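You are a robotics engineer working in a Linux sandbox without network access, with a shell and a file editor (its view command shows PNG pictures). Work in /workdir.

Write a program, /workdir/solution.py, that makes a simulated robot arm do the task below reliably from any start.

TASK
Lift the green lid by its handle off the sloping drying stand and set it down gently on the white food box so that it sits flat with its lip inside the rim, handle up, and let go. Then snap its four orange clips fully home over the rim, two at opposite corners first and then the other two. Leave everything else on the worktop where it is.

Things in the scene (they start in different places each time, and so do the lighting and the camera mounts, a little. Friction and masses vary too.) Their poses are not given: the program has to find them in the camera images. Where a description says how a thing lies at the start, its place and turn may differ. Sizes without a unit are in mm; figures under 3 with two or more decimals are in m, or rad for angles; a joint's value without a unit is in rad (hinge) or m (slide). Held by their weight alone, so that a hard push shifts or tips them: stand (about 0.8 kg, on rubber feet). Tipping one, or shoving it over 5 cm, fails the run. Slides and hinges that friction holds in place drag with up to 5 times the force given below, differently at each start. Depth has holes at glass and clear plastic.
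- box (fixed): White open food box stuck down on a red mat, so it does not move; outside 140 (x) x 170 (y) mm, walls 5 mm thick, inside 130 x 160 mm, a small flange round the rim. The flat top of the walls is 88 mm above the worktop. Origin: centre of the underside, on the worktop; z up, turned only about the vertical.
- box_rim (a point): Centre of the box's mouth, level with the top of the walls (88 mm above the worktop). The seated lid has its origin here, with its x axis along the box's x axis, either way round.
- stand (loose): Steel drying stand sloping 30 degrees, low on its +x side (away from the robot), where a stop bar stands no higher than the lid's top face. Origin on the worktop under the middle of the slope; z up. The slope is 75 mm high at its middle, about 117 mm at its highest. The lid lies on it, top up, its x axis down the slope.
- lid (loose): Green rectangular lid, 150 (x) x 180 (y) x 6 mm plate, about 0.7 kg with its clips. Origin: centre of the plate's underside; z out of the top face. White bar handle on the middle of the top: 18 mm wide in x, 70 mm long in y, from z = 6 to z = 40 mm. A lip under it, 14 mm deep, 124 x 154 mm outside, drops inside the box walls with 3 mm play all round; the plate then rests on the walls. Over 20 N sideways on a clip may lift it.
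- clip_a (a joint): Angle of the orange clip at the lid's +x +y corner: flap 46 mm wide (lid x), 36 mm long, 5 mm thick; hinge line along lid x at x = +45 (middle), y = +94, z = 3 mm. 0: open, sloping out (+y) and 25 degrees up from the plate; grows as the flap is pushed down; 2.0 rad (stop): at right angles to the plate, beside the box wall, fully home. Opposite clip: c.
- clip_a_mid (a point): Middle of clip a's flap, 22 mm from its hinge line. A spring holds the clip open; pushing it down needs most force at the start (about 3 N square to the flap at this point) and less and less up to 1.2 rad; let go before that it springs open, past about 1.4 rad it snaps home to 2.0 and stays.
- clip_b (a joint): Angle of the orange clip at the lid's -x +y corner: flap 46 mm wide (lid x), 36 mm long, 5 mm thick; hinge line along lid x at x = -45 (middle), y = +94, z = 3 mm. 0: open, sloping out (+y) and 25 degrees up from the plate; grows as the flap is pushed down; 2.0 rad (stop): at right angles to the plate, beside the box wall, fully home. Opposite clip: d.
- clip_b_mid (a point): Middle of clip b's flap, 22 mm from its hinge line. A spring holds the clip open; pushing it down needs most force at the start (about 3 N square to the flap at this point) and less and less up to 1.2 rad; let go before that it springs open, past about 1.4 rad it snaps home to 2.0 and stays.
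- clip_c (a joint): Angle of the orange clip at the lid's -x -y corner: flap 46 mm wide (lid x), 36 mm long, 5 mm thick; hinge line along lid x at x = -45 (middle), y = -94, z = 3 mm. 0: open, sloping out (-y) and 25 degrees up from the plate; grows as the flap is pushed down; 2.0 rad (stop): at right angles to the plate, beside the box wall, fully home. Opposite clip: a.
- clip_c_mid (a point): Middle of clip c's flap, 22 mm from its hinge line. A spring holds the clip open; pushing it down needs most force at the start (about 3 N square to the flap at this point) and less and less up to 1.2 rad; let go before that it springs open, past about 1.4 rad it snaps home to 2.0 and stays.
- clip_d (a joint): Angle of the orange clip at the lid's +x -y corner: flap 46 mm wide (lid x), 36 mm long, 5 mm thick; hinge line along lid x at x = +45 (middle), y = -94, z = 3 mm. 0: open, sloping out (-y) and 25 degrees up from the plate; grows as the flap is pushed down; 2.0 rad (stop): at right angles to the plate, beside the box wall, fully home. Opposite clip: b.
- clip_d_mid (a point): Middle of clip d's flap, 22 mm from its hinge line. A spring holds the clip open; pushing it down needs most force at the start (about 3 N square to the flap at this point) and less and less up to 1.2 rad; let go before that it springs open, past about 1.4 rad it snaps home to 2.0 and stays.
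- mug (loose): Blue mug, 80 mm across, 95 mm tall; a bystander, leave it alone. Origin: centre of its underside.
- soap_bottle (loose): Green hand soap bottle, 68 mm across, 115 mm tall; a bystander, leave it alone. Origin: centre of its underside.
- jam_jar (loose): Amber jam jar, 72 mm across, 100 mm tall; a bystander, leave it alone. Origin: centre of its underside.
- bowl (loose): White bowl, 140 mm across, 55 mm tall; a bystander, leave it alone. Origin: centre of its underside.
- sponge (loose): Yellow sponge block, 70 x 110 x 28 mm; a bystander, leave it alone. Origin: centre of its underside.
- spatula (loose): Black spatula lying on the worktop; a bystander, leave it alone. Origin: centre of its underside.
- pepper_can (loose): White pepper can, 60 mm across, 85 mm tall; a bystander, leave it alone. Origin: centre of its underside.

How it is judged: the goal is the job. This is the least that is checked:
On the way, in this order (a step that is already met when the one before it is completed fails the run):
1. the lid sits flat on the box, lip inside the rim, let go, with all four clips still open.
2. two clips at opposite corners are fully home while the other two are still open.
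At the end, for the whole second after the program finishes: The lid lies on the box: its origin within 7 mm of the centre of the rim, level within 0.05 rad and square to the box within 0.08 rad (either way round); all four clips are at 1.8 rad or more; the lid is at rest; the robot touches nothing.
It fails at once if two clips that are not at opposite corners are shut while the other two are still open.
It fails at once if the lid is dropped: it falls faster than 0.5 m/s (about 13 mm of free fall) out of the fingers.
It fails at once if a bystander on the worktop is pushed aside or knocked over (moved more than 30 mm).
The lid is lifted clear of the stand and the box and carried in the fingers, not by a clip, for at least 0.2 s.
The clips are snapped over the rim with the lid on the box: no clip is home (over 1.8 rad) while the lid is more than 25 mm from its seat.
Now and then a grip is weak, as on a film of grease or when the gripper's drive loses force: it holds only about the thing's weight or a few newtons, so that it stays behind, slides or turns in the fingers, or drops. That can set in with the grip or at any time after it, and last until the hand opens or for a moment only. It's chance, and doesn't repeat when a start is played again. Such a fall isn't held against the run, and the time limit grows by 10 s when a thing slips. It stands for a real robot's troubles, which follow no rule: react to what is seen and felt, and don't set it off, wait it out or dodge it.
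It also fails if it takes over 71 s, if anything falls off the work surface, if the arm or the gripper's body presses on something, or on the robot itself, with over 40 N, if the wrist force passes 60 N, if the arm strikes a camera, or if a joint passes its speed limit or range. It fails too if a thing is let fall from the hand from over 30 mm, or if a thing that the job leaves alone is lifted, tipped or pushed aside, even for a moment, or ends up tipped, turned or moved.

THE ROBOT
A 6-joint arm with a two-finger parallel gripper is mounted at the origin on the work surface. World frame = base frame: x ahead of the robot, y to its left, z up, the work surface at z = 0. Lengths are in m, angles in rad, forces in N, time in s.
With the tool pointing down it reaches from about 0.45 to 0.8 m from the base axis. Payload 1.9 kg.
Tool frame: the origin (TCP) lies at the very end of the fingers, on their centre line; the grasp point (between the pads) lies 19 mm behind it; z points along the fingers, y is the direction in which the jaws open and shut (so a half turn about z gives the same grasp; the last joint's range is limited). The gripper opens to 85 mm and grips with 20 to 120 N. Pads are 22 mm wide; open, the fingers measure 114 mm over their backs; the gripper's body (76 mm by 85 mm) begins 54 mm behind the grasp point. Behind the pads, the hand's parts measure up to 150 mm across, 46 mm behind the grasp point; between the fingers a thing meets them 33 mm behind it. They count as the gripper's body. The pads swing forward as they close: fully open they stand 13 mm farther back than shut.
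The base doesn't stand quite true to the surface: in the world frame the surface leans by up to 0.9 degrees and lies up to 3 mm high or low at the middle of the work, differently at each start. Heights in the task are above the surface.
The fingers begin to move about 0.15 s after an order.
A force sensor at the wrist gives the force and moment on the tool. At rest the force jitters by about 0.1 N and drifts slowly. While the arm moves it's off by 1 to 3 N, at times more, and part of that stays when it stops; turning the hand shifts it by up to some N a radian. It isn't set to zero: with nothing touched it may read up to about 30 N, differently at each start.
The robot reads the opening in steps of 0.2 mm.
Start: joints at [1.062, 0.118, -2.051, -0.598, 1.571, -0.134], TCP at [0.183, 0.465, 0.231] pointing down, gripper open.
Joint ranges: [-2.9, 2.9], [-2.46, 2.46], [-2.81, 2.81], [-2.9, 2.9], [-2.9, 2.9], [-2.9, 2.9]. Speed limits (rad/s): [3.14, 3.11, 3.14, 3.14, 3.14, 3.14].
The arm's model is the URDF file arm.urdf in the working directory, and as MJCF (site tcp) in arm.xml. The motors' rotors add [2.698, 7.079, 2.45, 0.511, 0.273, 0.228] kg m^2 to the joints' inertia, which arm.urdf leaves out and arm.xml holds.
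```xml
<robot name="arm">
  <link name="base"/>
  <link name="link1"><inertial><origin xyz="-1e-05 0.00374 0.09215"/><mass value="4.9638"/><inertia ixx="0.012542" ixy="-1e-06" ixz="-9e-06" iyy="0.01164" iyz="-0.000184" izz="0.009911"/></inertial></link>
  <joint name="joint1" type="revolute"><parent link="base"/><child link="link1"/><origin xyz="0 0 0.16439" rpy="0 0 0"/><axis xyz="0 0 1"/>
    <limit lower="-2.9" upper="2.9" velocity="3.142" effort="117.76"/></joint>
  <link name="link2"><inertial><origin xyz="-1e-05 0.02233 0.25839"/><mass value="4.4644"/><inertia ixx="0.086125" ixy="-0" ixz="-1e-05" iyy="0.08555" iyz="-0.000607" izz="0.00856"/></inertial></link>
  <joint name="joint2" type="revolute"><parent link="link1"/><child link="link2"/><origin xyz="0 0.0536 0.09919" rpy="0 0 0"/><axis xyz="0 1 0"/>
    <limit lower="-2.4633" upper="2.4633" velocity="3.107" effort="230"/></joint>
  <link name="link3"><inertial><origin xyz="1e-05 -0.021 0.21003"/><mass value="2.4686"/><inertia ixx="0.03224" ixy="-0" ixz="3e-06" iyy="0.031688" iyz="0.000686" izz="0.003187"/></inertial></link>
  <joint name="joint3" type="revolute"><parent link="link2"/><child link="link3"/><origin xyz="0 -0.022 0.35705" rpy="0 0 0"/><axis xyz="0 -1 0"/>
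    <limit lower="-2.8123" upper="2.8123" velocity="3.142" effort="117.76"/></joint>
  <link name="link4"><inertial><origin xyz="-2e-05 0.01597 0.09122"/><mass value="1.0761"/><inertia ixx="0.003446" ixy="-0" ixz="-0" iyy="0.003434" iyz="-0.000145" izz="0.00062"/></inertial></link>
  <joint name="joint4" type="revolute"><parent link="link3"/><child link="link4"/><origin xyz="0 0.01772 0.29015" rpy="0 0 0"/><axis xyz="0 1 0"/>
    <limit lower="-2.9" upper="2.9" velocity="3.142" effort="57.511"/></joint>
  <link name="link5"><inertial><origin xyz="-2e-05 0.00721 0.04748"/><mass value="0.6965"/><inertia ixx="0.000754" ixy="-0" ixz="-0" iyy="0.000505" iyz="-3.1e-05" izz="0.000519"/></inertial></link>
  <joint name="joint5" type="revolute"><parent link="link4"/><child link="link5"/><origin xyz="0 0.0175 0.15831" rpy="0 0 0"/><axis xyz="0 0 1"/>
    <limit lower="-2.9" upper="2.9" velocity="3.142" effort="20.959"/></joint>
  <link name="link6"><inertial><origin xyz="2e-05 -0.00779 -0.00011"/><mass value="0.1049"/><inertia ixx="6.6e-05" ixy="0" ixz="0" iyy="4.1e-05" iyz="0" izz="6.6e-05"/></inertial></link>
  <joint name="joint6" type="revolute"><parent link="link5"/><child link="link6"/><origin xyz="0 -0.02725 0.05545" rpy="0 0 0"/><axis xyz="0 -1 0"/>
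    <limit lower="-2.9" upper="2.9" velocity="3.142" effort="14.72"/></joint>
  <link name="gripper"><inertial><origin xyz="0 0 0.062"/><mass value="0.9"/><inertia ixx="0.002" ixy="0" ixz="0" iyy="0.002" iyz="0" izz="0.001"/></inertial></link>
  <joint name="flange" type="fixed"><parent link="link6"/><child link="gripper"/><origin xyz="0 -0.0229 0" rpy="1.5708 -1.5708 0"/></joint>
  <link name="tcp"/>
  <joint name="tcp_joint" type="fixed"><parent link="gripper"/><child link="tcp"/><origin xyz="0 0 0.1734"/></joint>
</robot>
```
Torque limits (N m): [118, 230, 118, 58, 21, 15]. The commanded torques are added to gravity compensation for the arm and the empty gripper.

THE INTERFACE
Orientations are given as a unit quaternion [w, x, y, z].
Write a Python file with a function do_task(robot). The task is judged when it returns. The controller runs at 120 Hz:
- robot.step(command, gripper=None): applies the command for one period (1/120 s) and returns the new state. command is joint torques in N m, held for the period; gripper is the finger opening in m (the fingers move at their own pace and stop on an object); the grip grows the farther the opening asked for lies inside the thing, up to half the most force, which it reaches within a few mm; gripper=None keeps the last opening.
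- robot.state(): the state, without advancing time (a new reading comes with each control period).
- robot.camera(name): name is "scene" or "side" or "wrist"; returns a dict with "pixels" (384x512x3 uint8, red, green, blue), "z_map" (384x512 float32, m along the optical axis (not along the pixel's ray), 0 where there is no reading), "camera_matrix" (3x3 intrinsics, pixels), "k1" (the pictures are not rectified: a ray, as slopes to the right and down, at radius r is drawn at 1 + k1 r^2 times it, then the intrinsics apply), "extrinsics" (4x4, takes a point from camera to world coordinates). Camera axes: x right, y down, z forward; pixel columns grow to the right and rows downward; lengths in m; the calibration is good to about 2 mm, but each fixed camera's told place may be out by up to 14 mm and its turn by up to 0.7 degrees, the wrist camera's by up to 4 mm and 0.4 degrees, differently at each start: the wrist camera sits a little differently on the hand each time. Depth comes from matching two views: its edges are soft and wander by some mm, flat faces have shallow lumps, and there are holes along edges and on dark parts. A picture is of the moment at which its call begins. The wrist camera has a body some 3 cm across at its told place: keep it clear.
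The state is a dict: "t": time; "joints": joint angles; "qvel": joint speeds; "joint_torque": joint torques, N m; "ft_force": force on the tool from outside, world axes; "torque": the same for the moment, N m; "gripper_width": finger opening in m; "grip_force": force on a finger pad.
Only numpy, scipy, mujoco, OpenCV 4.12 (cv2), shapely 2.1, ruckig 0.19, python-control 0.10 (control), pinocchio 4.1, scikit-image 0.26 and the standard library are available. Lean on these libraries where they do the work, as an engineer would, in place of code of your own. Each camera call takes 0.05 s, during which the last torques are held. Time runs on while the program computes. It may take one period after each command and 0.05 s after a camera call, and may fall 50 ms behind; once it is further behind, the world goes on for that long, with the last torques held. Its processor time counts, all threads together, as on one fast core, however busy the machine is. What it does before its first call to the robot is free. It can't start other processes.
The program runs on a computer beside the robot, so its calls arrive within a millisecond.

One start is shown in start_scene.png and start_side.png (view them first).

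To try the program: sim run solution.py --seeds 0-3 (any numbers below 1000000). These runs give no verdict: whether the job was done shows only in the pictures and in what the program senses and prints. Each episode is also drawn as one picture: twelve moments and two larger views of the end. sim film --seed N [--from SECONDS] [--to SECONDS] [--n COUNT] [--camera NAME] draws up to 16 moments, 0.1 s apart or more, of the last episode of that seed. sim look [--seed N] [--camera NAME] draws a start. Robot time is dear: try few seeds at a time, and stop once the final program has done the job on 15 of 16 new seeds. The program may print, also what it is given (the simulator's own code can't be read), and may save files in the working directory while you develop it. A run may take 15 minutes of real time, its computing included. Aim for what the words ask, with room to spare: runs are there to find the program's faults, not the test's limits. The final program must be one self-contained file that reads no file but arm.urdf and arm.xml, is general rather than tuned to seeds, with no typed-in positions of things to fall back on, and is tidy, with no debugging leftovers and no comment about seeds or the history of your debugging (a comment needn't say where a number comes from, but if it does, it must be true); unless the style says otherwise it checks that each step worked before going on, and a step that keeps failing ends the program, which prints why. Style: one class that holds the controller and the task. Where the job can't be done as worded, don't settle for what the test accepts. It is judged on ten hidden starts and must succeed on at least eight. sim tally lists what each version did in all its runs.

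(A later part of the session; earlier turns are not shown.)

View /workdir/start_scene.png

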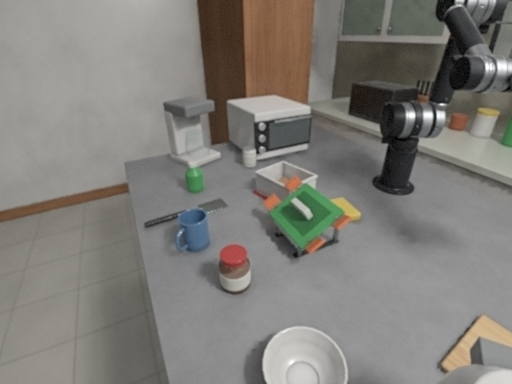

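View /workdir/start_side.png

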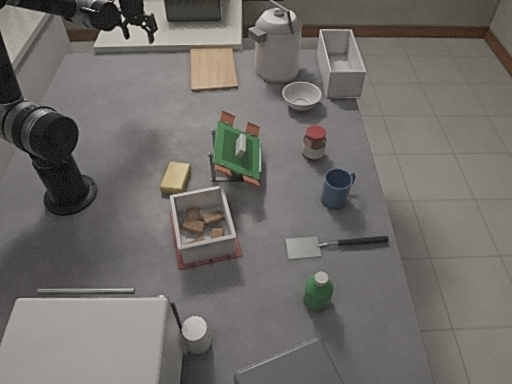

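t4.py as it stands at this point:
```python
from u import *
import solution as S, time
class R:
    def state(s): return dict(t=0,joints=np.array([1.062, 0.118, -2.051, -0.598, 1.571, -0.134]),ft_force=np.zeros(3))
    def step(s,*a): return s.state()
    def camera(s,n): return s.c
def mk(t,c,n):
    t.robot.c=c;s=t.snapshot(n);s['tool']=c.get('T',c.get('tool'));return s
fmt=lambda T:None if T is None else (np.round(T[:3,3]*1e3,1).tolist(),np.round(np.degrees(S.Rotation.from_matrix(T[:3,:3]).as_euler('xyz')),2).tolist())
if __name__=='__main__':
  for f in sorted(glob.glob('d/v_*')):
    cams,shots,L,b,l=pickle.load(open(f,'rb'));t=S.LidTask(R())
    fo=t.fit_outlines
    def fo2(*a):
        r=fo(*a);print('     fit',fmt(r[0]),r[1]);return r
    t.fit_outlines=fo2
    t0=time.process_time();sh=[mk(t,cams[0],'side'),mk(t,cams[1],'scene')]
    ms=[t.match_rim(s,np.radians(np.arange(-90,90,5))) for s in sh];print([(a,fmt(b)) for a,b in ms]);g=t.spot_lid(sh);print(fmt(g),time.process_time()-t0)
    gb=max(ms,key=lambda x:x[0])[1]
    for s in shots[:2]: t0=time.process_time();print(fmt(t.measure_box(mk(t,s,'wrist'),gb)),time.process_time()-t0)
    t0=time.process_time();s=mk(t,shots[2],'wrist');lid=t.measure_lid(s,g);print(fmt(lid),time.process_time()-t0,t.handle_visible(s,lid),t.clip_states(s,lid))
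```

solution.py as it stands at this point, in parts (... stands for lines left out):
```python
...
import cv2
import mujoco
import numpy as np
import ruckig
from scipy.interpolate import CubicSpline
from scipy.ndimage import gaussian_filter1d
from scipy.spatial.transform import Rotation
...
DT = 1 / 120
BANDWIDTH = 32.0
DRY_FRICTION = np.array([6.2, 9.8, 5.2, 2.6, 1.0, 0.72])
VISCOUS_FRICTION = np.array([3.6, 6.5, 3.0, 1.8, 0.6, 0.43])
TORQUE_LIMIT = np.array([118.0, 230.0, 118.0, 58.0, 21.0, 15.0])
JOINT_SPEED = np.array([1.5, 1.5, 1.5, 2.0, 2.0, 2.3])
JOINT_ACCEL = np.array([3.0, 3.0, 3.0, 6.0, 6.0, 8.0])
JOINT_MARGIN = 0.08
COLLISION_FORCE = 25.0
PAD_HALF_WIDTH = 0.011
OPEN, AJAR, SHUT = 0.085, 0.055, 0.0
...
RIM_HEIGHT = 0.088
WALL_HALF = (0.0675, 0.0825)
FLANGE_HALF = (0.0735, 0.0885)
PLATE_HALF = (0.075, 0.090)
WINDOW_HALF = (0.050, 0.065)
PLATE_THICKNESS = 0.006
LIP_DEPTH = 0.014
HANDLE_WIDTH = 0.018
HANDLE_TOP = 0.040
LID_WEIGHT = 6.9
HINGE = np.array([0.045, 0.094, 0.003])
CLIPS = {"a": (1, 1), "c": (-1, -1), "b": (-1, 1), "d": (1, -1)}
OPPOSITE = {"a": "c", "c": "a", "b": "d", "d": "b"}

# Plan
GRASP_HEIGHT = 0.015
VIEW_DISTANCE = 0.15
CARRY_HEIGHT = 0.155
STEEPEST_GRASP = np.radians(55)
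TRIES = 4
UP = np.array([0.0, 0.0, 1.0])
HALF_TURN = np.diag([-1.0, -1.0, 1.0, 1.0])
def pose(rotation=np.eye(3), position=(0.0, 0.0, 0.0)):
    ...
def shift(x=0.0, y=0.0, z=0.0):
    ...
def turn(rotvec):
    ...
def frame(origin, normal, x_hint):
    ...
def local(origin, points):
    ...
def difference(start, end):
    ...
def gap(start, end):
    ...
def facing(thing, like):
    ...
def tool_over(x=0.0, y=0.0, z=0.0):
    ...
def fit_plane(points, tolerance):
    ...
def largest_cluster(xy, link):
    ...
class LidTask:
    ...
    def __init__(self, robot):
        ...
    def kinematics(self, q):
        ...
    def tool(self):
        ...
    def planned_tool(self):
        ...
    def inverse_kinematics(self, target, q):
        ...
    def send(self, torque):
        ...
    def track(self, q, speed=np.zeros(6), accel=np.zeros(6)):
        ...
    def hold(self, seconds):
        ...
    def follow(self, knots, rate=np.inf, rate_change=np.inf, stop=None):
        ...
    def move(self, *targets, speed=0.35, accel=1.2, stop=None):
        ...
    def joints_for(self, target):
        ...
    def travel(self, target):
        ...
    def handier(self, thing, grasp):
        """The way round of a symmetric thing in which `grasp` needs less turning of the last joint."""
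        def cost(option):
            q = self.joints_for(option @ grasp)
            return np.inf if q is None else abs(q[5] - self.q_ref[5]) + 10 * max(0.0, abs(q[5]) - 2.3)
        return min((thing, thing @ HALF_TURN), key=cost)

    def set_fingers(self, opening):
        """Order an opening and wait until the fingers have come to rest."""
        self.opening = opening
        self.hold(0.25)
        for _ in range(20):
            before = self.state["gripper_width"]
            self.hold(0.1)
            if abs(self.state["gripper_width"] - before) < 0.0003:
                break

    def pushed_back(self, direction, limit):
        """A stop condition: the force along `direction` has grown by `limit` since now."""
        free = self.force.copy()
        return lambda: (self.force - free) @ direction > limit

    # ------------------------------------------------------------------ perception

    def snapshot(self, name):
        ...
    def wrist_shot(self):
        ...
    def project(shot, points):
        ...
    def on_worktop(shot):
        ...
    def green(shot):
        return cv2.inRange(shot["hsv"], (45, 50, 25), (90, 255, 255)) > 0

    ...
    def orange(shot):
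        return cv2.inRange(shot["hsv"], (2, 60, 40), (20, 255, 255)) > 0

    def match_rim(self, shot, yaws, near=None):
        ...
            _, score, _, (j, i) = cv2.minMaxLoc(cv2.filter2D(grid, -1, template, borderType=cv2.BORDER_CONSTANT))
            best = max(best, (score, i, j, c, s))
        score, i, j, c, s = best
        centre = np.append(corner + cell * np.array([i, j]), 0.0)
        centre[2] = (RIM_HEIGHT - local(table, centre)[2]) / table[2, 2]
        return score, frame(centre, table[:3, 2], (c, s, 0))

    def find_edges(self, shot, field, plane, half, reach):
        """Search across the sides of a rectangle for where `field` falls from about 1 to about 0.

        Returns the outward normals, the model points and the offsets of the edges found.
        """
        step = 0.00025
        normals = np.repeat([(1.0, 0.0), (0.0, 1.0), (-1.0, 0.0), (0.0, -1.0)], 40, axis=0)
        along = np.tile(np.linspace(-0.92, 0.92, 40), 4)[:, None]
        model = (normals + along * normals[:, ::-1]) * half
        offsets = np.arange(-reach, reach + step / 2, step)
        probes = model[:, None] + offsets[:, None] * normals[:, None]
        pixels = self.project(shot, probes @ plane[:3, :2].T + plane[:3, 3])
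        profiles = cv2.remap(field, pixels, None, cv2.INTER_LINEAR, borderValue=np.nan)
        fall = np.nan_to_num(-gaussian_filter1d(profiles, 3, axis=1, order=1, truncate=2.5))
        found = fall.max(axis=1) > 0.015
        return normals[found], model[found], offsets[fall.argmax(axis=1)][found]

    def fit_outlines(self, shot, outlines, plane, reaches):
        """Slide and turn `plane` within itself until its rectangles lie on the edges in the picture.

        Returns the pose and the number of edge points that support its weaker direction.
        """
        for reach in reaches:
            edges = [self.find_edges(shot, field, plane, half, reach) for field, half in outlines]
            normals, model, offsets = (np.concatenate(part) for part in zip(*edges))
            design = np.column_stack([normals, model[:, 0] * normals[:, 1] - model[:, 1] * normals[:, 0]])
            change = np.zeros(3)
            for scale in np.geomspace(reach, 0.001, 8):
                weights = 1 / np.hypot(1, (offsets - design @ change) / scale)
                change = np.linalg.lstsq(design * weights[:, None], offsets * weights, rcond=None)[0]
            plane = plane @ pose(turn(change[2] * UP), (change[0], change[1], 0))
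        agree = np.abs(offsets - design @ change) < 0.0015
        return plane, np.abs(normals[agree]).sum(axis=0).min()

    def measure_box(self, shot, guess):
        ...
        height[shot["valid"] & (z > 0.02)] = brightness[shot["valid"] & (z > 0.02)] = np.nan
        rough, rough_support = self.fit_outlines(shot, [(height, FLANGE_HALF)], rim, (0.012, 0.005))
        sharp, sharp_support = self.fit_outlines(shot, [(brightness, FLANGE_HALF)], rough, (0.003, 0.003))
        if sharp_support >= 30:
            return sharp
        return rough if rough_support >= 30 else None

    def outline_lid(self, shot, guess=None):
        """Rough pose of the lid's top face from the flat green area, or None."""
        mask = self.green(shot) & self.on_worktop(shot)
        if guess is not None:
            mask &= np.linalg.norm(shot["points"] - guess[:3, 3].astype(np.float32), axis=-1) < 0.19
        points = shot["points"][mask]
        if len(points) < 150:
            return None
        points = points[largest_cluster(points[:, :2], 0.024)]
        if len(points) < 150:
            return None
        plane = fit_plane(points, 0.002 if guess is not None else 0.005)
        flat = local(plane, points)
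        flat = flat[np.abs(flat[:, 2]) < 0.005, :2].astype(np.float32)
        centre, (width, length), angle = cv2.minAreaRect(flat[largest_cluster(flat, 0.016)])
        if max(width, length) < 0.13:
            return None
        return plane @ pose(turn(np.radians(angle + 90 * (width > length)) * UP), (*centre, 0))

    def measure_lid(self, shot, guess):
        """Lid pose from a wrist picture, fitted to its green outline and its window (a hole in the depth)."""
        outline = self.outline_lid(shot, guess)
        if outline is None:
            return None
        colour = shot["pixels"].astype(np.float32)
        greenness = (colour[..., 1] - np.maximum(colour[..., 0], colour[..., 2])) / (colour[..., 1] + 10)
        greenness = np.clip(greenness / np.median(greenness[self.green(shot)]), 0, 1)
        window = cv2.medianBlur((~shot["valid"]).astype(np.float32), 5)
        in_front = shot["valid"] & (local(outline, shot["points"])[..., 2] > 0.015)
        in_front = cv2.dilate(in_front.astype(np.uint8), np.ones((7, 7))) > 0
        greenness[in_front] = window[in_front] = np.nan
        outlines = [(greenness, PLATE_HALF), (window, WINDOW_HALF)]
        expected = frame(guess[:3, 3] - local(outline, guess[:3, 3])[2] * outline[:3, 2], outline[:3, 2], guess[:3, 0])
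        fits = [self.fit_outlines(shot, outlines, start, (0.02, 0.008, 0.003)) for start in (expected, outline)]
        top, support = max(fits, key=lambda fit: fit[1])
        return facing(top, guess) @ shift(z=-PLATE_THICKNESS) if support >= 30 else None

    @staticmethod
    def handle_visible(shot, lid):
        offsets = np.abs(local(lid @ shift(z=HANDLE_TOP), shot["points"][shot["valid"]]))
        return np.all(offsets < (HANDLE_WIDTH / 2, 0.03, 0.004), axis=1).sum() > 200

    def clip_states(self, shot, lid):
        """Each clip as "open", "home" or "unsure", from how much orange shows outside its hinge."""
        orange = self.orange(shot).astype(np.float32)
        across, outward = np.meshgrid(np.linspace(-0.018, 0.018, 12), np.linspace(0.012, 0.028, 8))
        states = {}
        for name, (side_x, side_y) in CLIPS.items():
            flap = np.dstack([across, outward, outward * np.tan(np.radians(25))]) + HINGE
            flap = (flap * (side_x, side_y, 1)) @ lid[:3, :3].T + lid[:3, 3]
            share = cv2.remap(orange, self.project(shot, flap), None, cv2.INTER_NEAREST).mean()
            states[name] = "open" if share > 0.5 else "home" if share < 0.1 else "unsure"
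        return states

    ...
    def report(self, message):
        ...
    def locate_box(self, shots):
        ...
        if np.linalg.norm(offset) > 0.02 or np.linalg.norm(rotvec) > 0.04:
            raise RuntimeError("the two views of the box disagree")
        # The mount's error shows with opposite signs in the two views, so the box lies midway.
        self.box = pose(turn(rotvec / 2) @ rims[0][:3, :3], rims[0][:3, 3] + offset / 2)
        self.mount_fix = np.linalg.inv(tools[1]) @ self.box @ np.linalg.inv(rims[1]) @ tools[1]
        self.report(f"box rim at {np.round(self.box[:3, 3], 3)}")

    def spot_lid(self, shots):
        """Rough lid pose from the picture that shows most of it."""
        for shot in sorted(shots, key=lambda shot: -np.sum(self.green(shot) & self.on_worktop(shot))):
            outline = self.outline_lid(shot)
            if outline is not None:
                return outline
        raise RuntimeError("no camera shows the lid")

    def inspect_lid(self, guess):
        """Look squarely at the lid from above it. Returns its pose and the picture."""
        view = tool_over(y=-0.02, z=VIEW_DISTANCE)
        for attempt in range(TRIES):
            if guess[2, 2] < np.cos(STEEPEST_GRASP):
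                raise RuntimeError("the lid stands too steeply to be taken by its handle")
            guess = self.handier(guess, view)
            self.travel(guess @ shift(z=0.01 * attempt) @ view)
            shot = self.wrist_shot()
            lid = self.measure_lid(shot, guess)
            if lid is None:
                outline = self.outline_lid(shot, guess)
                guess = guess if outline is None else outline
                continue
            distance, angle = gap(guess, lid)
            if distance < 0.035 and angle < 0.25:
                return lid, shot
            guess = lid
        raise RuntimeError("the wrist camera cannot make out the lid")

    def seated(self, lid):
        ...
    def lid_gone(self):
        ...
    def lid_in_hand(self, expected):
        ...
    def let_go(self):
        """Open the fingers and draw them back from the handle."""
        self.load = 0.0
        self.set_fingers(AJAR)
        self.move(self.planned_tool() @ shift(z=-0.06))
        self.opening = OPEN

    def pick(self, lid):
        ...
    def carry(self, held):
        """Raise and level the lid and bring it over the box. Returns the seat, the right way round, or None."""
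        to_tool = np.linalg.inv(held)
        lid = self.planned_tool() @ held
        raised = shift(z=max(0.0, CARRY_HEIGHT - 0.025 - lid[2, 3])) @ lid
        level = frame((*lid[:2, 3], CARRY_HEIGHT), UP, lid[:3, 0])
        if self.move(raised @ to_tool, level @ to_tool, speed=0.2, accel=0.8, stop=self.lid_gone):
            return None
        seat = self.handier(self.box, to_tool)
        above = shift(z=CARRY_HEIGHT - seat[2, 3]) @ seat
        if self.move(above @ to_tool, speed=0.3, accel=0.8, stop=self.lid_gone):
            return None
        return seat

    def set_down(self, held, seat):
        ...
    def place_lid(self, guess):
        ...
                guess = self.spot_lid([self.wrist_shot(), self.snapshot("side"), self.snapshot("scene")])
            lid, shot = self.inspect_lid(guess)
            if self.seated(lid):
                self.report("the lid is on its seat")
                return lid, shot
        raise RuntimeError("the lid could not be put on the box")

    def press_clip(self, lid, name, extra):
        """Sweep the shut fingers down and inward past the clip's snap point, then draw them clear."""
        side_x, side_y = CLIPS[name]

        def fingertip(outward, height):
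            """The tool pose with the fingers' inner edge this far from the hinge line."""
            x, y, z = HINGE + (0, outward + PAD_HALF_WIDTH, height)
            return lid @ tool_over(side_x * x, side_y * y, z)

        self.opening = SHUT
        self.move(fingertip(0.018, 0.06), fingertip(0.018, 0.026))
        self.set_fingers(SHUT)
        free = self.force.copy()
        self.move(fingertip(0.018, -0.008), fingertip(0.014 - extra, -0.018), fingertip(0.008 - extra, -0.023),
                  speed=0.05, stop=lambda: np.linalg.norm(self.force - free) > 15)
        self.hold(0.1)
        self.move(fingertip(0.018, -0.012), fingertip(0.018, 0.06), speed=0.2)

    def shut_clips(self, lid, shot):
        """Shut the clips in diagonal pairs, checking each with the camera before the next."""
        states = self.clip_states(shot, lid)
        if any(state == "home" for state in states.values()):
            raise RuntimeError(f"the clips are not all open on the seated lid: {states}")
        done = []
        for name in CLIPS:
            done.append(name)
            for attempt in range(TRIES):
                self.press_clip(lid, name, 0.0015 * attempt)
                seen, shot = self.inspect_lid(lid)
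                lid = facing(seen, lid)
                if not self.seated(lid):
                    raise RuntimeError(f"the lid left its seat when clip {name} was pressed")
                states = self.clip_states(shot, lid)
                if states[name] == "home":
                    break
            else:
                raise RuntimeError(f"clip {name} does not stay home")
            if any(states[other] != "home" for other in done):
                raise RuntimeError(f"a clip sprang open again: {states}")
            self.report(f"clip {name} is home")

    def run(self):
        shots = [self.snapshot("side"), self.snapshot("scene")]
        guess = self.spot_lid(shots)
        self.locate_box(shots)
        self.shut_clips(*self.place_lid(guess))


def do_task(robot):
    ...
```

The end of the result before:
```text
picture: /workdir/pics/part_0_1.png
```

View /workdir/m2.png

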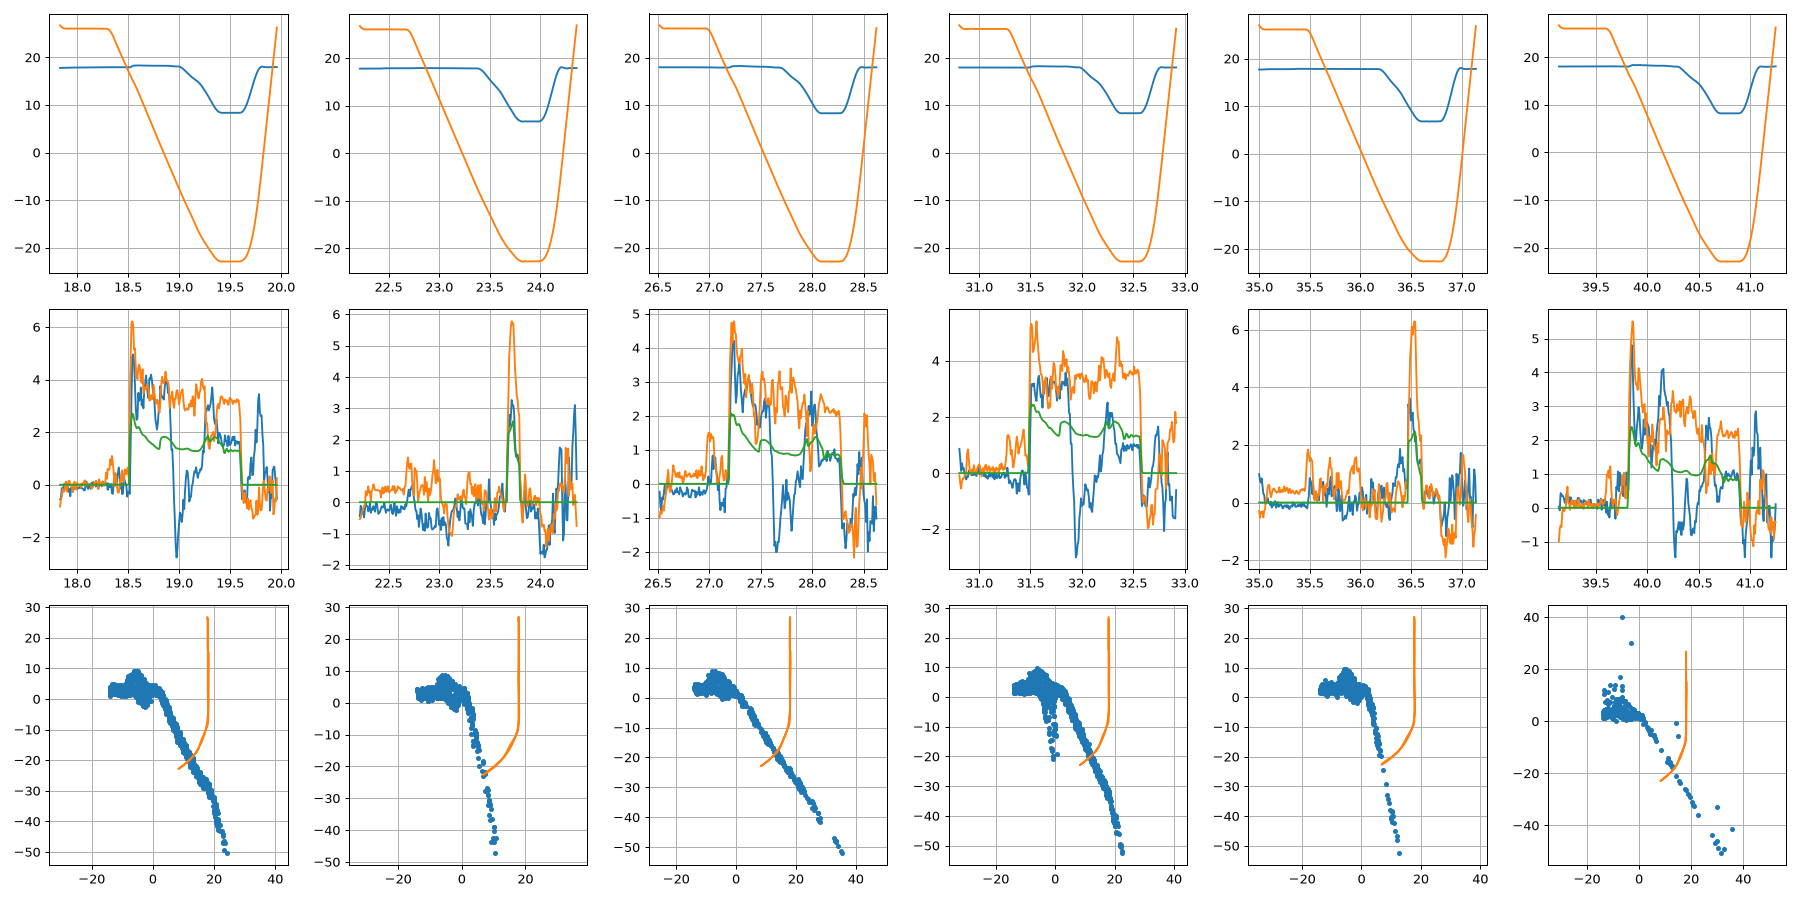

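```bash
cd /workdir; cat > t5.py <<'E'
from t4 import *
import matplotlib;matplotlib.use('Agg');import matplotlib.pyplot as plt
Rr=pickle.load(open('d/r_568615.pkl','rb'));t=S.LidTask(R())
f,a=plt.subplots(1,3,figsize=(18,9))
for c in Rr['shots'][:2]:
    s=mk(t,c,c['name']);print(fmt(t.outline_lid(s)),(t.green(s)&t.on_worktop(s)).sum())
    P=s['points'][s['valid']];P=P[(P[:,2]>.03)&(P[:,2]<.5)&(abs(P[:,1])<.9)&(P[:,0]>0)&(P[:,0]<1.1)];P=P[np.argsort(P[:,2])];im=a[0].scatter(P[:,0],P[:,1],c=P[:,2],s=1,cmap='turbo',vmin=0,vmax=.4)
    P=s['points'][t.green(s)&t.on_worktop(s)];a[1].scatter(P[:,0],P[:,1],s=1)
print(fmt(Rr['shots'][4]['lid']),fmt(Rr['shots'][4]['guess']))
s=mk(t,Rr['shots'][0],'side');a[2].imshow(s['pixels']*t.green(s)[...,None])
plt.colorbar(im);a[0].axis('equal');a[0].grid();a[1].axis('equal');plt.tight_layout();plt.savefig('m2.png',dpi=90)
E
python t5.py
```

View /workdir/m2.png

```text
([418.3, -298.7, 101.0], [22.11, 19.98, 25.19]) 1829
([463.1, -285.0, 79.0], [0.84, -30.62, 154.73]) 666
([456.7, -273.8, 89.6], [0.37, -30.7, 158.03]) ([418.3, -298.7, 101.0], [-22.11, -19.98, -154.81])
```

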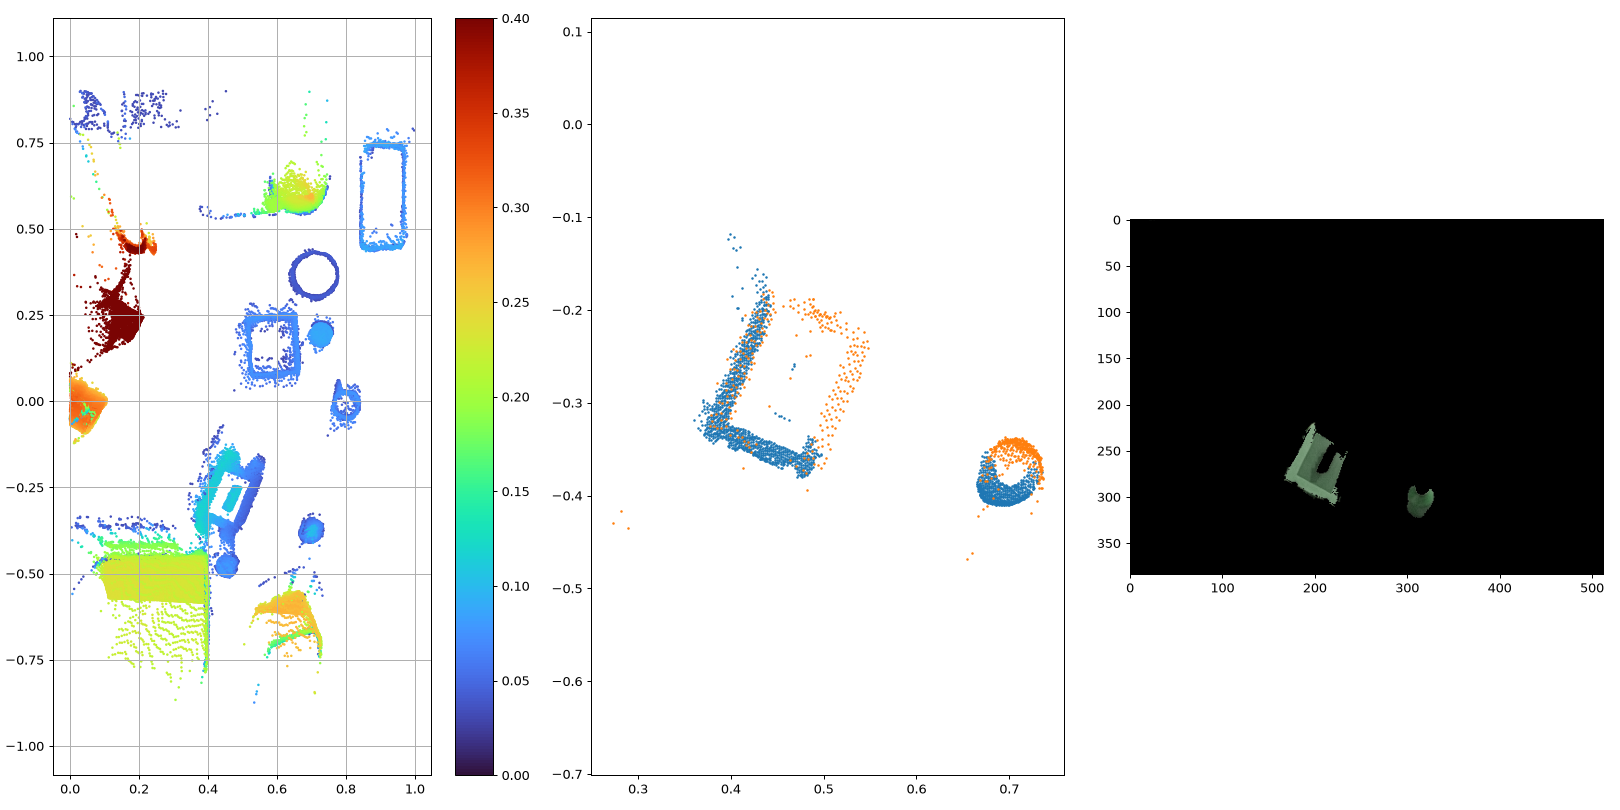

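```bash
cd /workdir; cat > ed.py <<'E'
import re
s=open('solution.py').read()
def rep(a,b):
    global s
    assert s.count(a)==1,(s.count(a),a)
    s=s.replace(a,b)
def method(name,new):
    global s
    m=re.search(r'(    @staticmethod\n)?    def %s\(.*?(?=\n    (?:def |@|# -----)|\n\ndef )'%name,s,re.S);assert m,name
    s=s[:m.start()]+new.lstrip('\n')+s[m.end():]
def save(): open('solution.py','w').write(s)
E
cat > e1.py <<'E'
from ed import *
rep('''CLIPS = {"a": (1, 1), "c": (-1, -1), "b": (-1, 1), "d": (1, -1)}
OPPOSITE = {"a": "c", "c": "a", "b": "d", "d": "b"}
''','''FLAP_LENGTH = 0.036
FLAP_THICKNESS = 0.005
FLAP_OPEN_SLOPE = np.radians(25)
LIP_PLAY = 0.003
CLIP_HOME = 1.88
CLIP_ORDER = ((1, 1), (-1, -1), (-1, 1), (1, -1))  # corners (x, y): one diagonal, then the other
''')
rep("(45, 50, 25), (90, 255, 255)","(48, 35, 25), (88, 255, 255)")
rep("(2, 60, 40), (20, 255, 255)","(3, 60, 30), (20, 255, 255)")
method('set_fingers','''
    def set_fingers(self, opening):
        """Order an opening and wait until the fingers have come to rest."""
        if opening != self.opening:
            self.opening = opening
            self.hold(0.2)
        for _ in range(40):
            before = self.state["gripper_width"]
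            self.hold(0.05)
            if abs(self.state["gripper_width"] - before) < 0.0003:
                break
''')
rep('''    def find_edges(self, shot, field, plane, half, reach):
        """Search across the sides of a rectangle for where `field` falls from about 1 to about 0.
''','''    def find_edges(self, shot, plane, reach, field, half, thickness=0.0):
        """Search across the outline of a slab for where `field` falls from about 1 to about 0.
''')
rep('''        pixels = self.project(shot, probes @ plane[:3, :2].T + plane[:3, 3])
''','''        side_shows = np.sum((local(plane, shot["extrinsics"][:3, 3])[:2] - model) * normals, axis=1) > 0
        origins = plane[:3, 3] - thickness * side_shows[:, None, None] * plane[:3, 2]
        pixels = self.project(shot, probes @ plane[:3, :2].T + origins)
''')
rep("self.find_edges(shot, field, plane, half, reach) for field, half in outlines","self.find_edges(shot, plane, reach, *outline) for outline in outlines")
rep("[(greenness, PLATE_HALF), (window","[(greenness, PLATE_HALF, PLATE_THICKNESS), (window")
method('outline_lid','''
    def outline_lid(self, shot, guess=None):
        """Rough pose of the lid's top face from the flat green area (or None), and its misfit in size."""
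        mask = self.green(shot) & self.on_worktop(shot)
        if guess is not None:
            mask &= np.linalg.norm(shot["points"] - guess[:3, 3].astype(np.float32), axis=-1) < 0.19
        points = shot["points"][mask]
        if len(points) > 150:
            points = points[largest_cluster(points[:, :2], 0.024)]
        if len(points) <= 150:
            return None, np.inf
        plane = fit_plane(points, 0.002 if guess is not None else 0.005)
        flat = local(plane, points)
        flat = flat[np.abs(flat[:, 2]) < 0.005, :2].astype(np.float32)
        centre, size, angle = cv2.minAreaRect(flat[largest_cluster(flat, 0.016)])
        if max(size) < 0.12:
            return None, np.inf
        top = plane @ pose(turn(np.radians(angle + 90 * (size[0] > size[1])) * UP), (*centre, 0))
        return top, np.abs(np.sort(size) - 2 * np.array(PLATE_HALF)).sum()
''')
rep('''        outline = self.outline_lid(shot, guess)
        if outline is None:
            return None''','''        outline, _ = self.outline_lid(shot, guess)
        if outline is None:
            return None''')
rep("                outline = self.outline_lid(shot, guess)\n","                outline, _ = self.outline_lid(shot, guess)\n")
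method('spot_lid','''
    def spot_lid(self, shots):
        """Rough lid pose from the picture that shows it best."""
        outline, _ = min((self.outline_lid(shot) for shot in shots), key=lambda found: found[1])
        if outline is None:
            raise RuntimeError("no camera shows the lid")
        return outline
''')
method('clip_states','''
    def flap_shows(self, shot, lid, corner, angles, radius):
        """For each clip angle, whether the picture is orange where the flap would be, `radius` from its hinge."""
        slope = FLAP_OPEN_SLOPE - np.asarray(angles)[:, None]
        across, outward, up = np.broadcast_arrays(
            np.linspace(-0.016, 0.016, 15),
            radius * np.cos(slope) - FLAP_THICKNESS / 2 * np.sin(slope),
            radius * np.sin(slope) + FLAP_THICKNESS / 2 * np.cos(slope))
        points = (np.dstack([across, outward, up]) + HINGE) * (*corner, 1)
        pixels = self.project(shot, points @ lid[:3, :3].T + lid[:3, 3])
        return cv2.remap(self.orange(shot).astype(np.float32), pixels, None, cv2.INTER_LINEAR).mean(axis=1) > 0.5

    def clip_angle(self, shot, lid, corner):
        """A clip's angle from where its tip shows in a picture from outside, or None if it does not show."""
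        angles = np.arange(1.0, 2.3, 0.01)
        shows = self.flap_shows(shot, lid, corner, angles, FLAP_LENGTH)
        return angles[shows.argmax()] if shows.any() else None
''')
rep('''        raised = shift(z=max(0.0, CARRY_HEIGHT - 0.025 - lid[2, 3])) @ lid
        level = frame((*lid[:2, 3], CARRY_HEIGHT), UP, lid[:3, 0])
        if self.move(raised @ to_tool, level @ to_tool, speed=0.2, accel=0.8, stop=self.lid_gone):
            return None
''','''        raised = shift(z=max(0.0, CARRY_HEIGHT - 0.05 - lid[2, 3])) @ lid
        level = frame((*lid[:2, 3], CARRY_HEIGHT), UP, lid[:3, 0])
        for target in (raised, level):
            if self.move(target @ to_tool, speed=0.2, accel=0.8, stop=self.lid_gone):
                return None
''')
method('press_clip','''
    def press_clip(self, seat, corner, extra):
        """Sweep the shut fingers down and inward until the clip is at its stop, then draw them clear."""
        side_x, side_y = corner

        def fingertip(outward, height):
            """The tool pose with the fingers' inner edge this far from the hinge line, camera over the lid."""
            x, y, z = HINGE + (0, outward + PAD_HALF_WIDTH, height)
            return seat @ (HALF_TURN if side_y > 0 else np.eye(4)) @ tool_over(-side_x * side_y * x, -y, z)

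        self.opening = SHUT
        self.travel(fingertip(0.018, 0.032))
        self.set_fingers(SHUT)
        free = self.force.copy()
        inward = -side_y * seat[:3, 1]

        def blocked():
            return (free - self.force) @ inward > 9 or np.linalg.norm(self.force - free) > 15

        if not self.move(fingertip(0.018, -0.008), fingertip(0.013, -0.019), fingertip(0.005, -0.024),
                         speed=0.06, stop=blocked):
            # The lid slides through its play before the flap meets its stop.
            self.move(fingertip(FLAP_THICKNESS / 2 - LIP_PLAY - extra, -0.024), speed=0.012, stop=blocked)
        self.move(shift(*(-0.008 * inward)) @ self.planned_tool())
        self.move(fingertip(0.018, 0.032))

    def check_clips(self, seat, side_y):
        """Look at one end of the lid from outside. Returns the angles of the two clips there."""
        end = seat if side_y > 0 else seat @ HALF_TURN
        for attempt in range(TRIES):
            self.travel(end @ tool_over(y=0.105 - 0.005 * attempt, z=0.12 + 0.01 * attempt))
            shot = self.wrist_shot()
            lid = self.measure_lid(shot, seat)
            if lid is None:
                continue
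            if not self.seated(lid):
                raise RuntimeError("the lid left its seat while a clip was pressed")
            return {(side_x, side_y): self.clip_angle(shot, lid, (side_x, side_y)) for side_x in (1, -1)}
        raise RuntimeError("the wrist camera cannot make out the lid's clips")
''')
method('shut_clips','''
    def shut_clips(self, lid, shot):
        """Shut the clips in diagonal pairs, measuring each with the camera before the next."""
        if not all(self.flap_shows(shot, lid, corner, [0.0], 0.014)[0] for corner in CLIP_ORDER):
            raise RuntimeError("the clips are not all open on the seated lid")
        seat = facing(self.box, lid) @ shift(z=local(self.box, lid[:3, 3])[2])
        home = []
        for corner in CLIP_ORDER:
            for attempt in range(TRIES):
                self.press_clip(seat, corner, 0.001 * attempt)
                angles = self.check_clips(seat, corner[1])
                shut = [each for each, angle in angles.items() if angle is not None and angle >= CLIP_HOME]
                if any(each in angles and each not in shut for each in home):
                    raise RuntimeError("a clip that was home came open again")
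                if corner in shut:
                    break
                self.report(f"the clip at {corner} is not home yet ({angles[corner]} rad)")
            else:
                raise RuntimeError(f"the clip at {corner} does not go home")
            home.append(corner)
            self.report(f"the clip at {corner} is home ({angles[corner]:.2f} rad)")
''')
save()
E
python e1.py; cat > t5.py <<'E'
from t4 import *
t=S.LidTask(R())
for f in sorted(glob.glob('d/start*')):
    d=pickle.load(open(f,'rb'))
    for n in('side','scene'): o,e=t.outline_lid(mk(t,d[n],n));print(n,fmt(o),e)
Rr=pickle.load(open('d/r_568615.pkl','rb'))
for c in Rr['shots'][4:]:
    s=mk(t,c,'wrist');l=t.measure_lid(s,c['guess']);print(c['t'],S.gap(l,c['lid']),[t.flap_shows(s,l,k,[0.],.014)[0] for k in S.CLIP_ORDER])
E
python t5.py; cat solution.py devtail.py > dev.py; sim run dev.py --seeds 2
```

```text
side ([518.3, -201.0, 76.6], [0.27, -28.29, 152.49]) 0.005853594541549684
scene ([515.8, -202.3, 81.8], [-0.65, -28.37, 151.42]) 0.008655889630317687
side ([569.1, 295.8, 94.2], [0.61, 29.66, 11.18]) 0.0038027602434158314
scene ([550.2, 293.1, 81.6], [-1.53, -29.55, -168.24]) 0.0005975496768951538
side ([459.9, -276.7, 82.2], [0.04, 31.09, -22.12]) 0.0007356244325637806
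scene ([467.6, -278.2, 78.8], [-0.47, -30.11, 158.12]) 0.007757394313812255
side ([621.3, 65.4, 93.8], [0.02, -30.32, 178.11]) 0.006527112722396838
scene ([626.5, 70.1, 102.1], [-0.23, -30.38, 179.48]) 0.001259816884994519
5.025 (np.float64(3.0520221048326866e-05), np.float64(0.00022201816129088997)) [np.True_, np.True_, np.True_, np.False_]
5.9917 (np.float64(1.6487890607149647e-05), np.float64(0.00018785742519074108)) [np.True_, np.True_, np.True_, np.True_]
9.1917 (np.float64(6.033375890576696e-05), np.float64(0.0009298169977222664)) [np.False_, np.False_, np.False_, np.False_]
13.2083 (np.float64(4.773270723493428e-05), np.float64(0.0008278659962061069)) [np.False_, np.False_, np.False_, np.False_]
14.9917 (np.float64(3.522524613918287e-05), np.float64(0.0006469280721358373)) [np.False_, np.False_, np.False_, np.False_]
16.8583 (np.float64(4.3684979020643537e-05), np.float64(0.0009496436962793675)) [np.True_, np.True_, np.True_, np.True_]
21.25 (np.float64(1.529959902911299e-05), np.float64(0.0007815803507295029)) [np.True_, np.True_, np.True_, np.False_]
25.65 (np.float64(8.872282570782844e-05), np.float64(0.0011135554597124858)) [np.False_, np.True_, np.True_, np.False_]
29.85 (np.float64(2.772989347797851e-05), np.float64(0.0011674135917146271)) [np.False_, np.False_, np.True_, np.False_]
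34.0583 (np.float64(8.910588559194904e-06), np.float64(0.00032431024070659806)) [np.False_, np.False_, np.True_, np.False_]
38.275 (np.float64(1.7738894040955982e-05), np.float64(0.001088140455537551)) [np.False_, np.False_, np.False_, np.False_]
42.3333 (np.float64(1.6828855670538845e-05), np.float64(0.0004927078894111449)) [np.False_, np.False_, np.False_, np.False_]
seed 2: ran (5.48 s, 0.17 s of it while the program computed)
  peaks (forces smoothed over 0.04 s; joint_speed as a share of its limit): {'wrist_N': 1.75, 'joint_speed': 0.73}
  printed:
    [  3.9 s] box rim at [ 0.508 -0.078  0.086]
       fix ([3.9, -0.3, 0.0], [0.15, -0.03, -0.02])
    [  3.9 s] giving up: a viewpoint is out of the arm's reach
    key 552534
seed 2 drawn, picture: /workdir/pics/film_9_2.png
1 run
```

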